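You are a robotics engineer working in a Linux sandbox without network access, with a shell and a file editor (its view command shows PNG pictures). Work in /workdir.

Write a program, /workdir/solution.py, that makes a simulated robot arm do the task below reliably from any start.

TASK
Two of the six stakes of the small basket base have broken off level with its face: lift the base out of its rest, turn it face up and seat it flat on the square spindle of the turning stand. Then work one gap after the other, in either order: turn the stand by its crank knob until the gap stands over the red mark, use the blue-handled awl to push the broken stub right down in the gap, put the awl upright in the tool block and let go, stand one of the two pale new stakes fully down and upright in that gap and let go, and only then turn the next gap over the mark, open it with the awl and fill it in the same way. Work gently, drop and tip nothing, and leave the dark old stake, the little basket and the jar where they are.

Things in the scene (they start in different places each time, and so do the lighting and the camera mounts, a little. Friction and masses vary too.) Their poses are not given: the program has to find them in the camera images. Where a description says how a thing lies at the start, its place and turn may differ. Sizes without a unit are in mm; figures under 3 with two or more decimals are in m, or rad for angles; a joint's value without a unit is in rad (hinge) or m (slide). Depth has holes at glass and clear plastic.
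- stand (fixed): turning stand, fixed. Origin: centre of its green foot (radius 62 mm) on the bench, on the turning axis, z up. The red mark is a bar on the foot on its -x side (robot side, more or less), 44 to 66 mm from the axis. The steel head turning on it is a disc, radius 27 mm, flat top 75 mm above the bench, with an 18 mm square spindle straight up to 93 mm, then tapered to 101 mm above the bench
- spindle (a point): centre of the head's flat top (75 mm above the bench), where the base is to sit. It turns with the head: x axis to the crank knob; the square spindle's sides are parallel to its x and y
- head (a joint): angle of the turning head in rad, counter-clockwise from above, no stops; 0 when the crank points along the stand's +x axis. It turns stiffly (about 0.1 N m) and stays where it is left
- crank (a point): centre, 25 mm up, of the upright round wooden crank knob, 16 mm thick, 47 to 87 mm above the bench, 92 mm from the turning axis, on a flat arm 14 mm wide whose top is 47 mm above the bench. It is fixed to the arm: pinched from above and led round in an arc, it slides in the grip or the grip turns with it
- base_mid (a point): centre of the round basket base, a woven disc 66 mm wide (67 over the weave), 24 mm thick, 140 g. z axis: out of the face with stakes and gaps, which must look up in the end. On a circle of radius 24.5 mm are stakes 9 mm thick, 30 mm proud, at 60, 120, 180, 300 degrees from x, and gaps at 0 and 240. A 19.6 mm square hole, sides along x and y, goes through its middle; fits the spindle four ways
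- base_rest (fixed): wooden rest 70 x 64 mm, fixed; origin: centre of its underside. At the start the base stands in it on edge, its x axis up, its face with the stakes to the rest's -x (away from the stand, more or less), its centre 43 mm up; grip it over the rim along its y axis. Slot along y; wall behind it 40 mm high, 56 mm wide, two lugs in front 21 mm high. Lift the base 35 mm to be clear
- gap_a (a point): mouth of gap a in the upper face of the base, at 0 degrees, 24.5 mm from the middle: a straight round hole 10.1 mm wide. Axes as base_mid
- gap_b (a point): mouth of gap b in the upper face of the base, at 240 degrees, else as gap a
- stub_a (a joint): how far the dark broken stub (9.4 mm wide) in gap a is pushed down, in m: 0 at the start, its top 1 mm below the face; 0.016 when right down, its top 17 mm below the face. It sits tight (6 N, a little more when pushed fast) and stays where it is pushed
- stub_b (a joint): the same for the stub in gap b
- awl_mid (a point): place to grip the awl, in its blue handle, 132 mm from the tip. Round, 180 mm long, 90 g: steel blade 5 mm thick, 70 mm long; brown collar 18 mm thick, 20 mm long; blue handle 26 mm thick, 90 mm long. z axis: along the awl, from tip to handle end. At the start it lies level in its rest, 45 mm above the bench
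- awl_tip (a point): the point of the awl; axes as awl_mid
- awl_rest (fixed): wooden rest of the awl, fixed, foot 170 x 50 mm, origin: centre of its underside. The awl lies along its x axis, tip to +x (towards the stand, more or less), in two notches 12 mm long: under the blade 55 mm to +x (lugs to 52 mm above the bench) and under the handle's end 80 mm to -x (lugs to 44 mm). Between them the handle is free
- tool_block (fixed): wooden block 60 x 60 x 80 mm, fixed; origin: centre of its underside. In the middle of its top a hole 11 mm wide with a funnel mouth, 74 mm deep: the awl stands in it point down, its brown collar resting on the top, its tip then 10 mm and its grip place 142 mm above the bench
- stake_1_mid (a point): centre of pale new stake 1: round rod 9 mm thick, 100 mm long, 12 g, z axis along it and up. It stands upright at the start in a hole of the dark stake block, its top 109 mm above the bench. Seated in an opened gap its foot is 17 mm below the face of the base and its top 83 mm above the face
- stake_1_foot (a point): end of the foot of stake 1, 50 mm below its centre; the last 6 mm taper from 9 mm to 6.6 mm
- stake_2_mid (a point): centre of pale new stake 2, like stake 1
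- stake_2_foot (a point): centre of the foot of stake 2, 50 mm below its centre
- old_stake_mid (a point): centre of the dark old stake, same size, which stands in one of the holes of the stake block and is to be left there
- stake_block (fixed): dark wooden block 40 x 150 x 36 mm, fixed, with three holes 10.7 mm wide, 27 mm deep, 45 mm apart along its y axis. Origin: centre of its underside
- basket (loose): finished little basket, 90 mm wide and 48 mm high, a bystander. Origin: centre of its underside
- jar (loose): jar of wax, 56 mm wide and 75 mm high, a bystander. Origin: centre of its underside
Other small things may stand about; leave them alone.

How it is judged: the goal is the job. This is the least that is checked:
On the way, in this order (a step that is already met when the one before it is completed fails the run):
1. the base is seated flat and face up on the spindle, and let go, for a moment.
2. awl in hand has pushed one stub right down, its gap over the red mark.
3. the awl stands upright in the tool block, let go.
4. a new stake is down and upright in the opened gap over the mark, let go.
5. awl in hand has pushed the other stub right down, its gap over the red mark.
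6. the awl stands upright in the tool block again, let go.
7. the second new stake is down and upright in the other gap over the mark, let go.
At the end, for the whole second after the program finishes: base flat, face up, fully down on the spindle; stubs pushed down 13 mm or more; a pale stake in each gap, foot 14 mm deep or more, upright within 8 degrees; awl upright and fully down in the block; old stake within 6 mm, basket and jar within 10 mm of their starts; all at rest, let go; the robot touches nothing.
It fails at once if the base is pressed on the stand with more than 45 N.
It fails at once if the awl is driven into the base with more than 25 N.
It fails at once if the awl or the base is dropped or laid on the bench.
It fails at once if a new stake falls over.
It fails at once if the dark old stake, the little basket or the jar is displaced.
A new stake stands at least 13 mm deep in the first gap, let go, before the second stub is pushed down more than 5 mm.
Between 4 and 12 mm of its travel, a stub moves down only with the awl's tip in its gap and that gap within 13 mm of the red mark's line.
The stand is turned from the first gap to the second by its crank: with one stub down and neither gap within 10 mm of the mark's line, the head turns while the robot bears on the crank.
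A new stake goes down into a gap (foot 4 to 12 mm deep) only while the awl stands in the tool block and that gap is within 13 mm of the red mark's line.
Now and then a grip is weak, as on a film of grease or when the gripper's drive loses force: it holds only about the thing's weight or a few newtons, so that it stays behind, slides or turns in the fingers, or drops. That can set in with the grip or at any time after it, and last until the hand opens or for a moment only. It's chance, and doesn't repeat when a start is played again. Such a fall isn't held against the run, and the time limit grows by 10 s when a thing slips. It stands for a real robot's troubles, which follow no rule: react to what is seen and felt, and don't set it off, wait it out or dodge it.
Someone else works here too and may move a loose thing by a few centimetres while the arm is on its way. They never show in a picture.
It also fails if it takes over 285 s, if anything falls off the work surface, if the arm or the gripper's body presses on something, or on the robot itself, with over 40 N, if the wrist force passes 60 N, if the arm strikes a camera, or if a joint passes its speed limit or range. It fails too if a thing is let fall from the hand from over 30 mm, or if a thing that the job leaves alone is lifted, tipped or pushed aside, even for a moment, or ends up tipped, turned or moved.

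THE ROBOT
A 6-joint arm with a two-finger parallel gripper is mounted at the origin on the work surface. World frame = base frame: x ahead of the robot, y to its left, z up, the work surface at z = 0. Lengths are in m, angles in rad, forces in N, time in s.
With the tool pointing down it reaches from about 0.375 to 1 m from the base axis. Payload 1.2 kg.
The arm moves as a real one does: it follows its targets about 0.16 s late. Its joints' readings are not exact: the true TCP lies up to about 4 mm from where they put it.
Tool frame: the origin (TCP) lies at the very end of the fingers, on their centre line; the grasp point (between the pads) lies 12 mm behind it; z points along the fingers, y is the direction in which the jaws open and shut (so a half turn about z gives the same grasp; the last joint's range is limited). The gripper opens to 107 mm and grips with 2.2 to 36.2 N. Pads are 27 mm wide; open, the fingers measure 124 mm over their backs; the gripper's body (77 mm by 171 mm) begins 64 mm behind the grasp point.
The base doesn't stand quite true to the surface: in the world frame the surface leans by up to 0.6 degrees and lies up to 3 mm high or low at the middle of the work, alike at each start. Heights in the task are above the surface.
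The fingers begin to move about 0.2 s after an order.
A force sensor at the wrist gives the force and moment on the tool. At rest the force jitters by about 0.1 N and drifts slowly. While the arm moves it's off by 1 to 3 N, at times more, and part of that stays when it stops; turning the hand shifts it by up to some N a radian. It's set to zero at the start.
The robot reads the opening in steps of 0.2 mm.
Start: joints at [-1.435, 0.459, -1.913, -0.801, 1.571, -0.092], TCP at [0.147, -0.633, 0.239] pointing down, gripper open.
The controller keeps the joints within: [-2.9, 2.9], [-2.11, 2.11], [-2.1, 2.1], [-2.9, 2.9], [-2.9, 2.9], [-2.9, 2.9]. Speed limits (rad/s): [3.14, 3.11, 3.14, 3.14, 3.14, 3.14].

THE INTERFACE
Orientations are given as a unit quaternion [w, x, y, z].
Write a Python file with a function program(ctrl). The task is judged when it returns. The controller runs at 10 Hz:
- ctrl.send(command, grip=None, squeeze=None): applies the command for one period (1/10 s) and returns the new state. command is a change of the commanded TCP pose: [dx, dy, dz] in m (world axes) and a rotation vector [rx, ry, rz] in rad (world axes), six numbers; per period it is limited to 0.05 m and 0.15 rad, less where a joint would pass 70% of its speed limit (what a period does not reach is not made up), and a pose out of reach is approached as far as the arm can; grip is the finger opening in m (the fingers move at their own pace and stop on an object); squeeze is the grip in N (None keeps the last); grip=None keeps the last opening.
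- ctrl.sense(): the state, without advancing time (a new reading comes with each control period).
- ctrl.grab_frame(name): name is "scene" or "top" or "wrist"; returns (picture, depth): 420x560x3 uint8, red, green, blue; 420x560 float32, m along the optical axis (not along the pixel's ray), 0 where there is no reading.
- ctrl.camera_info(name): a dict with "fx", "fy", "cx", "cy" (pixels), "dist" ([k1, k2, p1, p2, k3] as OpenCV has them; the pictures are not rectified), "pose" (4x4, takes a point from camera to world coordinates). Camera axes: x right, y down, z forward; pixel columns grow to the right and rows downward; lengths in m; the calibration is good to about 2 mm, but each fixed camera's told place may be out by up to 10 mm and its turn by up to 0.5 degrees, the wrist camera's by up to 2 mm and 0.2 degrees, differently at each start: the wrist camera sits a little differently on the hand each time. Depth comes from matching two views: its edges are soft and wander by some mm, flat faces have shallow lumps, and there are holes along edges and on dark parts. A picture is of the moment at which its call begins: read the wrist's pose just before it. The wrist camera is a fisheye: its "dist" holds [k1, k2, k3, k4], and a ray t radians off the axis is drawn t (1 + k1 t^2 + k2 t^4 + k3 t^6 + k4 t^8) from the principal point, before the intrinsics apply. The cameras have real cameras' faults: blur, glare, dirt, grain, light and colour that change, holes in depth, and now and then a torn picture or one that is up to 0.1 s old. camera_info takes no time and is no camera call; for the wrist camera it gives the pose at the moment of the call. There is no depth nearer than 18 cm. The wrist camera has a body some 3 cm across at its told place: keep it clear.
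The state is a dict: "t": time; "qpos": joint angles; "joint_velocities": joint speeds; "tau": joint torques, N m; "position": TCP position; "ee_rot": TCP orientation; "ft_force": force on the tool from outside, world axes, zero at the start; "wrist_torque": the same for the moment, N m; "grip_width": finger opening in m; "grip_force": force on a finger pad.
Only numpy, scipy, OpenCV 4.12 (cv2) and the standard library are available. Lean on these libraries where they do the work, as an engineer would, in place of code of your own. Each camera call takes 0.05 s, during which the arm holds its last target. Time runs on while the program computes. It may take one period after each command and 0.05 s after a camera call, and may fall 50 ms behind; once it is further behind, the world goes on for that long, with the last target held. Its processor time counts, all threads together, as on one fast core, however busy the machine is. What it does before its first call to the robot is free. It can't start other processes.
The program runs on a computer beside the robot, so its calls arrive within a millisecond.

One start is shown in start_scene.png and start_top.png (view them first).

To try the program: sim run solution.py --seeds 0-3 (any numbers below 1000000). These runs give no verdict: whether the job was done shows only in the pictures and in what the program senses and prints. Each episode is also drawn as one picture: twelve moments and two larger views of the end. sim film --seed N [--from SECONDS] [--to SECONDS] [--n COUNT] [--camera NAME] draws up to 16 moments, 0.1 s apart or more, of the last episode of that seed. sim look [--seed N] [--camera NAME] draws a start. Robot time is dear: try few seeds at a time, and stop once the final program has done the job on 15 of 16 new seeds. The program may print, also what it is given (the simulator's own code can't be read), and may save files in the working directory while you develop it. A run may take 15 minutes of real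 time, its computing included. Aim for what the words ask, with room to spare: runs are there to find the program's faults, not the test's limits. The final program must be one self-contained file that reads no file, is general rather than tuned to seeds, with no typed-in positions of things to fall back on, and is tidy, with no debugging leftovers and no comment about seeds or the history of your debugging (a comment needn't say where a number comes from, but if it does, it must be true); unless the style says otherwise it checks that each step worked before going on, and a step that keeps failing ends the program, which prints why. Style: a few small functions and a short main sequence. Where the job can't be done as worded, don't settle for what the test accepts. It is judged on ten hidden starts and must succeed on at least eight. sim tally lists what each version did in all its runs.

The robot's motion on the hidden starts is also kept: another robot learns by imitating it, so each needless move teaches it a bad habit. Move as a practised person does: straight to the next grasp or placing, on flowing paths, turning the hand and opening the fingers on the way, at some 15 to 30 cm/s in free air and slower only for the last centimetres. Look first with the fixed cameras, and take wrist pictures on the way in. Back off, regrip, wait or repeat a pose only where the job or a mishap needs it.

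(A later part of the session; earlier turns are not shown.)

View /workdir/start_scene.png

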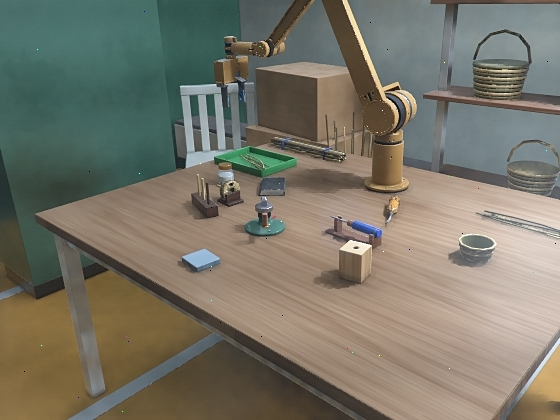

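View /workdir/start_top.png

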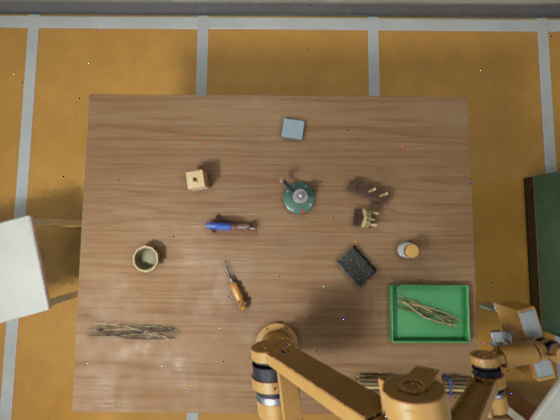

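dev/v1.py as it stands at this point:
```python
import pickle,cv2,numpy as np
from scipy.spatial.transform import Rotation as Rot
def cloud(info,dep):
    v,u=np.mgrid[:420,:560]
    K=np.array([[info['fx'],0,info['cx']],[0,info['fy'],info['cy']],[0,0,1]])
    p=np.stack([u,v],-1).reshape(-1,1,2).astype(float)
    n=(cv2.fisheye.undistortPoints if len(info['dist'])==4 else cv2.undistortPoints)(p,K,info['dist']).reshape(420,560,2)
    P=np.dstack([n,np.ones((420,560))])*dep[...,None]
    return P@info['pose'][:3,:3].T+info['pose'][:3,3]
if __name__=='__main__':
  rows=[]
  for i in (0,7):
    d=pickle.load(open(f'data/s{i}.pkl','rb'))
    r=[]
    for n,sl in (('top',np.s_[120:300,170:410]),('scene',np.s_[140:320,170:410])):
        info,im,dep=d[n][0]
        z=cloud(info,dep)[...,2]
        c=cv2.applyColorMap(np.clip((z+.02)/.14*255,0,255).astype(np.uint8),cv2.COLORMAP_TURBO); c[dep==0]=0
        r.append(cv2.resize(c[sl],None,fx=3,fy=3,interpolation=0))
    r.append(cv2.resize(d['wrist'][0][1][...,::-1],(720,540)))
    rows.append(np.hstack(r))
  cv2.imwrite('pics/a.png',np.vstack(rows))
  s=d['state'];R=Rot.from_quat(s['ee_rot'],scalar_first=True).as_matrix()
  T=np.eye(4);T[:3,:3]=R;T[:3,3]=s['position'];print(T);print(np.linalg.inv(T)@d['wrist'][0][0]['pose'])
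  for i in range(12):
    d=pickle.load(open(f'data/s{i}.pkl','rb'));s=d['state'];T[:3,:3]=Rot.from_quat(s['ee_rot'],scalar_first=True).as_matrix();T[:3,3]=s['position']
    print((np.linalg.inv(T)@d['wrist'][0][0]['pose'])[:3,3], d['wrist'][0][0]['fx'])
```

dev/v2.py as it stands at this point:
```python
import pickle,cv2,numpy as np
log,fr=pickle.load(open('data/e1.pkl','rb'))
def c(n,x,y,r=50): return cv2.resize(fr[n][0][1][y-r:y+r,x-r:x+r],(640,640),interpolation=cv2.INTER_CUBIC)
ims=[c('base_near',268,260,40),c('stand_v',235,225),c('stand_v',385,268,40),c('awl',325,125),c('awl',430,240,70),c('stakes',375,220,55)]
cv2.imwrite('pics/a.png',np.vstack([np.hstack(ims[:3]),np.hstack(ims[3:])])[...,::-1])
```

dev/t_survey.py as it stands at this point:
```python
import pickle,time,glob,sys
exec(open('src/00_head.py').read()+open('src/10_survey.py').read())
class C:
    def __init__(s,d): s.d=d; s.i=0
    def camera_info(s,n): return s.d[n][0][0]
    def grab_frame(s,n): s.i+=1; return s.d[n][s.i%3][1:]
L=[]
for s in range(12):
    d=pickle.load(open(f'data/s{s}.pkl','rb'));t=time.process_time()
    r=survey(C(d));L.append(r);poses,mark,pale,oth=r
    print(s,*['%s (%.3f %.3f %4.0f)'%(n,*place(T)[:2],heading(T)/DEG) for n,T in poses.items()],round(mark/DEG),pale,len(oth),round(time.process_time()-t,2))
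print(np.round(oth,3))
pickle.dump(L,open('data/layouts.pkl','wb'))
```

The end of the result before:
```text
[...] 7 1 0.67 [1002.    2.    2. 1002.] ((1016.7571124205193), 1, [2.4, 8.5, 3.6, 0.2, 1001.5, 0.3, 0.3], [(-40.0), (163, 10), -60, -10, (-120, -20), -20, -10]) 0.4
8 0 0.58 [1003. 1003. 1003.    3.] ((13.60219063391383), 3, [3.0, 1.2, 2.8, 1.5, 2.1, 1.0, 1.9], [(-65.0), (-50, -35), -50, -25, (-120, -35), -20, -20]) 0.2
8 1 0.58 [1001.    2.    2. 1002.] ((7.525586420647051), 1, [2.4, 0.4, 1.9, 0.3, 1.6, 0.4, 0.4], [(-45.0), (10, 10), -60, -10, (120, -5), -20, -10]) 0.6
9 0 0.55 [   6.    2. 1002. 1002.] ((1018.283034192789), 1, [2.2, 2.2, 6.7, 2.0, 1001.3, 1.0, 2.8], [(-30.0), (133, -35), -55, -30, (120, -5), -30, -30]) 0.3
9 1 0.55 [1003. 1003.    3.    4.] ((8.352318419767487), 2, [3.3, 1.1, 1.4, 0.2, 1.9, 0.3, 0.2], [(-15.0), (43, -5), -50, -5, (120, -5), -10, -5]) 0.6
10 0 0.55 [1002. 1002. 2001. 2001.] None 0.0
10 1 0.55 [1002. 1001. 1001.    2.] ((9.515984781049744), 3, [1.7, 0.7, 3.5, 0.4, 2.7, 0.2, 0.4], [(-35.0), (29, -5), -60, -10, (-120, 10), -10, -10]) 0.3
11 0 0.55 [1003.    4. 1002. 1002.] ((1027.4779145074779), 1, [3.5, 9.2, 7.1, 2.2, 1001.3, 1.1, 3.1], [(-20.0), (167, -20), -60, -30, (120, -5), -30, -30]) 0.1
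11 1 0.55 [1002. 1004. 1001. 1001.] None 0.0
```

```bash
cd /workdir/src; cat > 30_vision.py <<'E'

# ---------------------------------------------------------------- shapes for the wrist camera

# planes: one array of bounding planes per convex solid; edges: rows of point, tangent,
# the two faces' normals, and whether the edge shows only as an outline.
Shape = namedtuple("Shape", "planes edges")
View = namedtuple("View", "picture info tool opening")


def solid(outline, z0, z1, taper=1.0, at=np.eye(4), use="bts", smooth=False, pitch=3.0):
    """Prism over a counter-clockwise outline (mm); `use` picks its bottom, top and side edges."""
    low = np.c_[outline, np.full(len(outline), z0)]
    high = np.c_[outline * taper, np.full(len(outline), z1)]
    sides = unit(np.cross(np.roll(low, -1, 0) - low, high - low))
    rows = []
    for i, side in enumerate(sides):
        j = (i + 1) % len(sides)
        for kind, a, b, other in (("b", low[i], low[j], -UP), ("t", high[i], high[j], UP), ("s", low[i], high[i], sides[i - 1])):
            count = max(round(np.linalg.norm(b - a) / pitch), 1) * (kind in use)
            for share in (np.arange(count) + 0.5) / max(count, 1):
                point = a + share * (b - a)
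                if smooth and kind != "s":
                    point[:2] *= np.hypot(*a[:2]) / np.hypot(*point[:2])
                rows.append([*point * MM, *unit(b - a), *side, *other, smooth and kind == "s"])
    edges = np.array(rows).reshape(-1, 13)
    planes = np.r_[np.c_[sides, -(sides * low).sum(1) * MM], [[0, 0, -1, z0 * MM], [0, 0, 1, -z1 * MM]]]
    return moved(Shape([planes], edges), at)


def moved(shape, T):
    edges = shape.edges.copy()
    edges[:, :12] = (edges[:, :12].reshape(-1, 4, 3) @ T[:3, :3].T).reshape(-1, 12)
    edges[:, :3] += place(T)
    return Shape([planes @ inverse(T) for planes in shape.planes], edges)


def polygon(radius, corners):
    angles = (np.arange(corners) + 0.5) * 2 * np.pi / corners
    return radius * np.c_[np.cos(angles), np.sin(angles)]


def rod(radius, z0, z1, x=0.0, y=0.0, **options):
    corners = 16 if radius < 10 else 32
    return solid(polygon(radius, corners), z0, z1, at=shift(x * MM, y * MM), smooth=True, **options)


def box(x0, x1, y0, y1, z0, z1, **options):
    return solid(np.array([[x0, y0], [x1, y0], [x1, y1], [x0, y1]], float), z0, z1, **options)


def marking(shape):
    """The edges of a shape without its bulk: a hole's mouth, or paint."""
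    edges = shape.edges.copy()
    edges[:, 6:9] = edges[:, 9:12]
    return Shape([], edges)


def joined(*shapes):
    return Shape([planes for shape in shapes for planes in shape.planes], np.vstack([shape.edges for shape in shapes]))


def on_circle(degrees):
    return 24.5 * np.cos(degrees * DEG), 24.5 * np.sin(degrees * DEG)


STAND = joined(rod(62, 0, 10, use="t"), rod(20, 10, 64, use=""), rod(27, 64, 75, use="t"),
               box(-9, 9, -9, 9, 75, 93, use="s", pitch=2), box(-9, 9, -9, 9, 93, 101, taper=0.55, use="ts", pitch=2),
               box(20, 92, -7, 7, 41, 47, use="t"), rod(8, 47, 87, 92, use="ts"))
BASE = joined(solid(polygon(34.2, 12), -12, 12, use="bt"), marking(box(-9.8, 9.8, -9.8, 9.8, 0, 12, use="t", pitch=2)),
              *[rod(4.5, 12, 42, *on_circle(a), use="ts", pitch=2) for a in (60, 120, 180, 300)],
              *[marking(rod(5.05, 0, 12, *on_circle(a), use="t")) for a in (0, 240)])
BASE_REST = joined(box(-35, 35, -32, 32, 0, 10), box(13, 23, -28, 28, 10, 40))
BLOCK = joined(box(-30, 30, -30, 30, 0, 80, use="ts"), marking(rod(8, 0, 80, use="t")))
RACK = box(-20, 20, -75, 75, 0, 36, pitch=4)
STAKE = joined(rod(4.5, 6, 100, use="ts", pitch=2), moved(rod(4.5, -6, 0, taper=0.73, use="ts", pitch=2), turn(0, np.pi)))
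AWL = joined(rod(2.5, 4, 70, use="s", pitch=2), rod(9, 70, 90, use="bs"), rod(13, 90, 180))


def hand_shape(opening):
    """The gripper's body and fingers, as far as they hide things."""
    half = opening / MM / 2
    return joined(box(-24, 24, -90, 90, -180, -74, use=""), *[
        moved(box(-15, 15, half - 1, half + 12, -76, 1, use=""), turn(2, side)) for side in (0, np.pi)])


# ---------------------------------------------------------------- fitting shapes to a wrist picture

def project(info, points):
    """Pixels of world points in the fisheye picture."""
    p = apply(inverse(info["pose"]), points)
    radius = np.maximum(np.hypot(p[..., 0], p[..., 1]), 1e-9)
    angle = np.arctan2(radius, p[..., 2])
    drawn = angle * np.polyval([*info["dist"][::-1], 1], angle ** 2)
    return p[..., :2] * (drawn / radius)[..., None] * [info["fx"], info["fy"]] + [info["cx"], info["cy"]]


def visible_edges(view, shapes, poses):
    """For each posed shape, its edge rows that the camera can see."""
    eye = place(view.info["pose"])
    hand = solid_hand(round(view.opening, 3))
    solids = [planes @ inverse(T) for shape, T in zip(shapes + [hand], poses + [view.tool]) for planes in shape.planes]
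    result = []
    for shape, T in zip(shapes, poses):
        sight = place(inverse(T) @ view.info["pose"]) - shape.edges[:, :3]
        first, second = ((shape.edges[:, k:k + 3] * sight).sum(1) > 0 for k in (6, 9))
        edges = shape.edges[np.where(shape.edges[:, 12] > 0, first ^ second, first | second)]
        points = apply(T, edges[:, :3])
        pixels = project(view.info, points)
        seen = ((pixels > 12) & (pixels < np.array(view.picture.shape[1::-1]) - 12)).all(1)
        sight = unit(eye - points)
        for planes in solids:
            inside, slope = points @ planes[:, :3].T + planes[:, 3] + 0.3 * MM, sight @ planes[:, :3].T
            crossing = -inside / np.where(slope == 0, 1e-12, slope)
            enter = np.where(slope < 0, crossing, 0).max(1).clip(0)
            seen &= enter > np.where(slope >= 0, crossing, 1).min(1)
        result.append(edges[seen])
    return result


def edge_geometry(view, edges, poses_of, x):
    """Pixels of the edge points, their normals in the picture, and how they move with x."""
    def pixels(x, along=0.0):
        return project(view.info, np.vstack([apply(T, e[:, :3] + along * e[:, 3:6]) for e, T in zip(edges, poses_of(x))]))

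    at = pixels(x)
    normals = unit(pixels(x, 1e-4) - at)[:, ::-1] * [1, -1]
    return at, normals, np.stack([(pixels(x + step) - at) / 1e-4 for step in np.eye(len(x)) * 1e-4], -1)


def rough_offset(view, at, normals, motion, reach):
    """The change of the parameters, within reach, that lays the edge points on the most edges."""
    image = cv2.GaussianBlur(view.picture, (0, 0), 1.0)
    gx, gy = (cv2.Sobel(image, -1, *order, scale=1 / 8) for order in ((1, 0), (0, 1)))
    xx, xy, yy = (cv2.transform(a * b, np.ones((1, 3))) for a, b in ((gx, gx), (gx, gy), (gy, gy)))
    size = np.sqrt(xx + yy) + 1e-3
    scale = 1 / (size * (size + 10))
    maps = [cv2.GaussianBlur(m * scale, (0, 0), 0.8) for m in (xx - yy, 2 * xy)]
    every = max(len(at) // 160, 1)
    at, normals, motion = at[::every], normals[::every], motion[::every]
    counts = np.ceil(reach * np.linalg.norm(motion, axis=1).mean(0) / 1.7).astype(int)
    offsets = np.c_[tuple(grid(*[np.linspace(-r, r, 2 * n + 1) for r, n in zip(reach, counts)]))].astype(np.float32)
    u, v = (offsets @ motion[:, k].T.astype(np.float32) + at[:, k].astype(np.float32) for k in (0, 1))
    weights = (normals[:, 0] ** 2 - normals[:, 1] ** 2, 2 * normals[:, 0] * normals[:, 1])
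    score = np.concatenate([sum(cv2.remap(m, u[k:k + 30000], v[k:k + 30000], cv2.INTER_NEAREST) @ w.astype(np.float32)
                                for m, w in zip(maps, weights)) for k in range(0, len(u), 30000)])
    return offsets[score.argmax()]


def nearest_edges(view, at, normals, window):
    """Distance along each normal to the likeliest edge in the picture, and a weight from 0 to 1."""
    steps = np.arange(-np.ceil(2 * window) - 1, np.ceil(2 * window) + 1.1, 0.5)
    profile = 0
    for along in (-1, 0, 1):
        p = ((at + along * normals[:, ::-1] * [1, -1])[:, None] + steps[:, None] * normals[:, None]).astype(np.float32)
        profile = profile + cv2.remap(view.picture, p[..., 0], p[..., 1], cv2.INTER_LINEAR) / 3
    slope, steps = np.linalg.norm(profile[:, 2:] - profile[:, :-2], axis=-1), steps[1:-1]
    left, mid, right = slope[:, :-2], slope[:, 1:-1], slope[:, 2:]
    merit = (mid >= left) * (mid > right) * mid * np.exp(-0.5 * (steps[1:-1] / window) ** 2)
    best = np.arange(len(at)), merit.argmax(1)
    left, mid, right = left[best], mid[best], right[best]
    offset = steps[1:-1][best[1]] + 0.25 * np.clip((right - left) / np.maximum(2 * mid - left - right, 1e-6), -1, 1)
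    return offset, (merit[best] > 0) * mid ** 2 / (mid ** 2 + 20 ** 2)


def fit(view, shapes, poses_of, spread, reach=None):
    """Parameters x that lay the shapes, posed by poses_of(x), on the picture's edges.

    spread: how far from zero each parameter is expected; reach: how far to search for a start.
    Also returns, per shape, the share of its visible outline that the picture bears out.
    """
    x = np.zeros(len(spread))
    for stage, window in enumerate((None, 2.0, 1.5, 1.0, 1.0, 0.8, 0.8)):
        if stage in (0, 3) or (stage == 1 and reach is not None):
            edges = visible_edges(view, shapes, poses_of(x))
        if sum(map(len, edges)) < 12:
            return x, np.zeros(len(shapes))
        at, normals, motion = edge_geometry(view, edges, poses_of, x)
        if window is None:
            x += 0 if reach is None else rough_offset(view, at, normals, motion, np.array(reach))
            continue
        offset, weight = nearest_edges(view, at, normals, window)
        J, step = np.einsum("ni,nij->nj", normals, motion), np.zeros(len(x))
        for _ in range(3):
            w = weight / (1 + ((offset - J @ step) / (0.6 * window)) ** 2) ** 2
            prior = 1 / np.square(spread)
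            step = np.linalg.solve(J.T * w @ J + np.diag(prior), J.T @ (w * offset) - prior * x)
        x += step
    borne_out = np.split(weight * (abs(offset - J @ step) < 0.8), np.cumsum([len(e) for e in edges])[:-1])
    return x, np.array([part.sum() / max(len(part), 10) for part in borne_out])


def nudged(T, x):
    """A pose moved by x[:3] in the world, turned by x[3] about its z axis, and tipped by x[4:6]."""
    T = shift(*x[:3]) @ T @ turn(2, x[3])
    return T @ turn(0, x[4]) @ turn(1, x[5]) if len(x) > 4 else T

E
sed -i 's/solid_hand(round(view.opening, 3))/hand_shape(view.opening)/' 30_vision.py
cd ..; cat > dev/lib.py <<'E'
import pickle,time,glob,sys
exec(''.join(open(f).read() for f in sorted(glob.glob('/workdir/src/*.py'))))
np.set_printoptions(precision=2,suppress=True,linewidth=200)
def overlay(view,shapes,poses,size=480,pad=10,plain=False):
    ed=visible_edges(view,shapes,poses); pts=[project(view.info,apply(T,e[:,:3])) for e,T in zip(ed,poses)]
    a=np.vstack(pts+[project(view.info,place(poses[0])[None])]) if sum(map(len,pts))<5 else np.vstack(pts); c=(a.min(0)+a.max(0))/2; r=max((a.max(0)-a.min(0)).max()/2+pad,20); s=size/2/r
    M=np.array([[s,0,size/2-s*c[0]],[0,s,size/2-s*c[1]]]); im=cv2.warpAffine(view.picture.clip(0,255).astype(np.uint8),M,(size,size),flags=cv2.INTER_CUBIC)[...,::-1].copy()
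    if not plain:
      for k,p in enumerate(pts):
        for q in p@M[:,:2].T+M[:,2]: cv2.circle(im,tuple((q*16).astype(int)),20,[(0,0,255),(255,0,255),(255,255,0),(0,255,0)][k%4],-1,cv2.LINE_AA,4)
    return im
def sheet(ims,n,path='/workdir/pics/a.png'):
    ims=list(ims)+[np.zeros_like(ims[0])]*(-len(ims)%n)
    cv2.imwrite(path,np.vstack([np.hstack(ims[i:i+n]) for i in range(0,len(ims),n)]))
E
cat > dev/t_v.py <<'E'
from lib import *
log,fr=pickle.load(open('data/e1.pkl','rb')); b=Bench(*pickle.load(open('data/layouts.pkl','rb'))[1])
def V(n):
    f=fr[n];s=f[0][3];T=shift(*s['position']);T[:3,:3]=Rotation.from_quat(s['ee_rot'],scalar_first=True).as_matrix()
    return View(np.mean([x[1] for x in f],0).astype(np.float32),f[0][0],T,s['grip_width'])
ims=[]
sp=[.02,.02,.004,.2];rc=[.02,.02,0,.1]
def go(n,shapes,f,T):
    v=V(n);t=time.process_time();x,sup=fit(v,shapes,lambda x:f(nudged(T,x)),sp,rc);t=time.process_time()-t
    P=nudged(T,x);print(n,place(P)*1e3,round(heading(P)/DEG,1),sup,round(t,3));ims.append(overlay(v,shapes,f(P)))
for n in ('stand_v','stakes','awl','stand_awl'): go(n,[STAND],lambda T:[T],b.head)
for n in ('base_far','base_near','stand_v','awl'): go(n,[BASE_REST,BASE],lambda T:[T,T@BASE_IN_REST],b.base_rest)
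for n in ('base_near','stakes'): go(n,[RACK,STAKE,STAKE,STAKE],lambda T:[T]+[T@shift(0,y,.009) for y in(-.045,0,.045)],b.rack)
for n in ('awl','stand_v','block_t','block_v'): go(n,[BLOCK],lambda T:[T],b.block)
for n in ('awl','block_t'): go(n,[AWL],lambda T:[T@AWL_LYING],b.awl_rest)
sheet(ims,4)
E
OMP_NUM_THREADS=1 python3 dev/t_v.py
```

View /workdir/pics/a.png

```text
stand_v [561.62  56.04  -5.25] 51.2 [0.7] 0.03
stakes [562.88  58.49  -4.77] 50.8 [0.83] 0.024
awl [561.19  58.61  -6.72] 51.3 [0.69] 0.022
stand_awl [566.24  54.03  -0.95] 53.4 [0.65] 0.02
base_far [ 482.18 -193.12   -4.21] 90.9 [0.74 0.7 ] 0.023
base_near [ 482.08 -193.76   -4.11] 90.9 [0.7  0.81] 0.024
stand_v [ 481.75 -194.13   -1.42] 91.7 [0.59 0.45] 0.022
awl [ 481.02 -188.9    -4.17] 92.1 [0.67 0.74] 0.023
base_near [ 606.95 -304.87   -6.46] 1.7 [0.82 0.79 0.74 0.97] 0.03
stakes [ 604.36 -307.1    -9.21] 2.5 [0.71 0.85 0.83 0.66] 0.03
awl [623.36 228.19  -3.02] 7.0 [0.88] 0.018
stand_v [624.01 224.44  -1.53] 8.2 [0.87] 0.017
block_t [621.93 228.85   0.58] 8.1 [0.89] 0.017
block_v [624.15 226.32  -0.67] 5.8 [0.87] 0.017
awl [398.42 369.48  -0.76] -78.1 [0.78] 0.018
block_t [386.72 376.11   0.76] -78.2 [0.93] 0.018
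```

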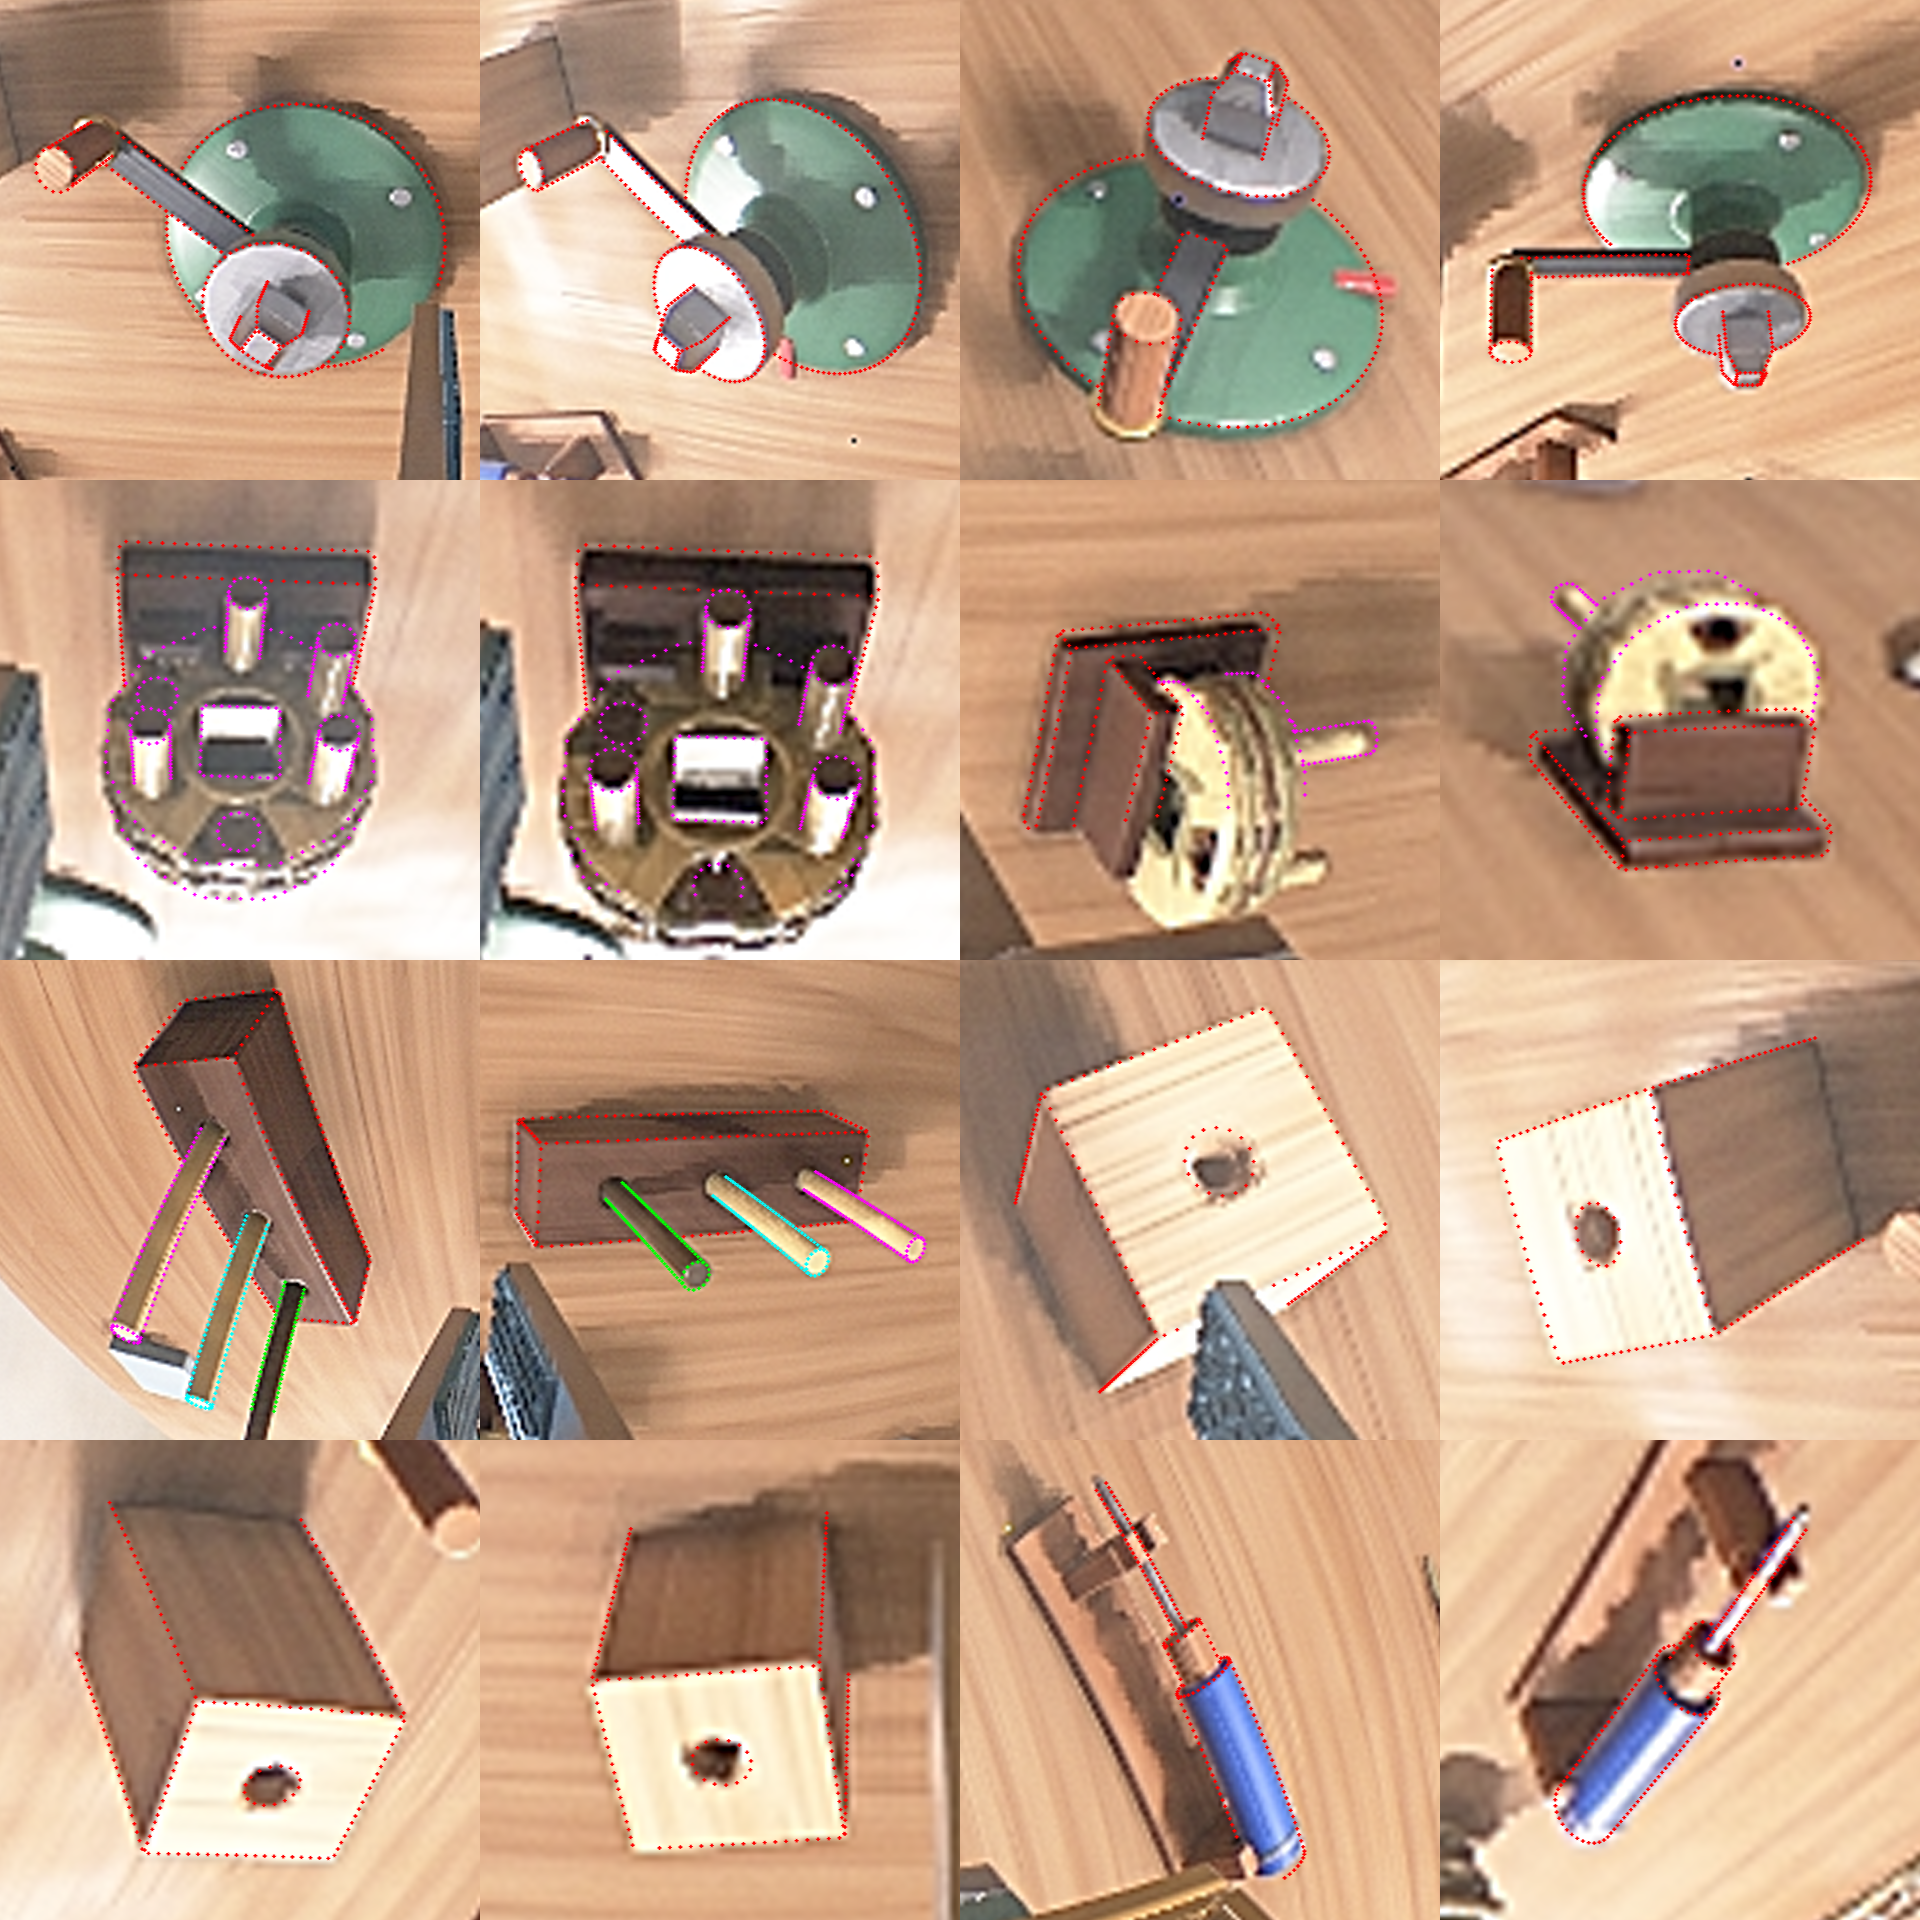

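```bash
cd /workdir; cat > dev/t_d.py <<'E'
from lib import *
from v1 import cloud
log,fr=pickle.load(open('data/e1.pkl','rb'))
np.set_printoptions(precision=4)
ims=[]
for n in fr:
  if 'scene' in n: continue
  for f in fr[n][:2]:
    P=cloud(f[0],f[2]); k=(f[2]>0)&(f[2]<.5)&(abs(P[...,2])<.012)&(abs(P[...,0]-.55)<.35)&(abs(P[...,1])<.55); p=P[k]
    A=np.c_[p[:,0]-.55,p[:,1],np.ones(len(p))]; m=np.ones(len(p),bool)
    for t in (.005,.003,.003): c=np.linalg.lstsq(A[m],p[m,2],rcond=None)[0]; m=abs(A@c-p[:,2])<t
    print(n,c,p.mean(0),f[0]['pose'][2,3].round(3),np.std((A@c-p[:,2])[m]).round(4))
  a=cv2.applyColorMap(np.clip((P[...,2]+.012)/.02*255,0,255).astype(np.uint8),cv2.COLORMAP_TURBO);a[f[2]==0]=0;ims.append(a)
sheet(ims,3)
E
python3 dev/t_d.py 2>&1 | grep -v Warn; sed 's/np.mean(\[x\[1\] for x in f\],0)/255*(np.mean([x[1] for x in f],0)\/255)**2.2/; /^sheet/d' dev/t_v.py > dev/t_v2.py; python3 dev/t_v2.py
```

View /workdir/pics/a.png

```text
base_far [-0.008   0.0139 -0.0019] [ 0.4993 -0.3295 -0.0055] 0.188 0.0007
base_far [-0.0078  0.0141 -0.0019] [ 0.4993 -0.3293 -0.0055] 0.188 0.0008
base_near [-0.008   0.0136 -0.002 ] [ 0.4786 -0.3034 -0.0048] 0.159 0.0007
base_near [-0.008   0.0137 -0.0019] [ 0.4788 -0.3038 -0.0048] 0.159 0.0007
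stakes [-0.0068  0.0145 -0.0036] [ 0.6894 -0.0861 -0.005 ] 0.285 0.0008
stakes [-0.0071  0.0145 -0.0035] [ 0.6902 -0.0873 -0.005 ] 0.285 0.0008
stand_v [-0.0081  0.0135 -0.0044] [ 0.6738  0.0282 -0.0042] 0.311 0.0009
stand_v [-0.008   0.0135 -0.0044] [ 0.6738  0.0298 -0.0041] 0.311 0.0009
stand_t [-0.0095  0.0189 -0.0046] [ 0.8027  0.1534 -0.0035] 0.365 0.001
stand_t [-0.0087  0.0189 -0.0048] [ 0.8034  0.1529 -0.0035] 0.365 0.001
block_v [-0.0084  0.0116 -0.005 ] [ 0.7633  0.1287 -0.0048] 0.41 0.001
block_v [-0.0089  0.0116 -0.0049] [ 0.7632  0.1279 -0.0048] 0.41 0.001
block_t [-0.0133  0.0124 -0.002 ] [ 0.7134  0.2389 -0.0011] 0.299 0.0011
block_t [-0.0134  0.0121 -0.002 ] [ 0.7144  0.2378 -0.0013] 0.299 0.0011
awl [ 0.0002  0.0078 -0.007 ] [ 0.5994  0.1076 -0.0053] 0.29 0.0008
awl [ 0.0002  0.0077 -0.007 ] [ 0.5995  0.1075 -0.0053] 0.29 0.0008
stand_awl [-0.0119  0.0067 -0.0023] [ 0.6907  0.0202 -0.0025] 0.3 0.0011
stand_awl [-0.0115  0.0064 -0.0024] [ 0.691   0.0212 -0.0025] 0.3 0.0011
Traceback (most recent call last):
  File "/workdir/dev/t_v2.py", line 11, in <module>
    for n in ('stand_v','stakes','awl','stand_awl'): go(n,[STAND],lambda T:[T],b.head)
                                                     ~~^^^^^^^^^^^^^^^^^^^^^^^^^^^^^^^
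  File "/workdir/dev/t_v2.py", line 9, in go
    v=V(n);t=time.process_time();x,sup=fit(v,shapes,lambda x:f(nudged(T,x)),sp,rc);t=time.process_time()-t
  File "/workdir/dev/t_v2.py", line 5, in V
    return View(255*(np.mean([x[1] for x in f],0)/255)**2.2.astype(np.float32),f[0][0],T,s['grip_width'])
                                                        ^^^^^^^^^^
AttributeError: 'float' object has no attribute 'astype'
```

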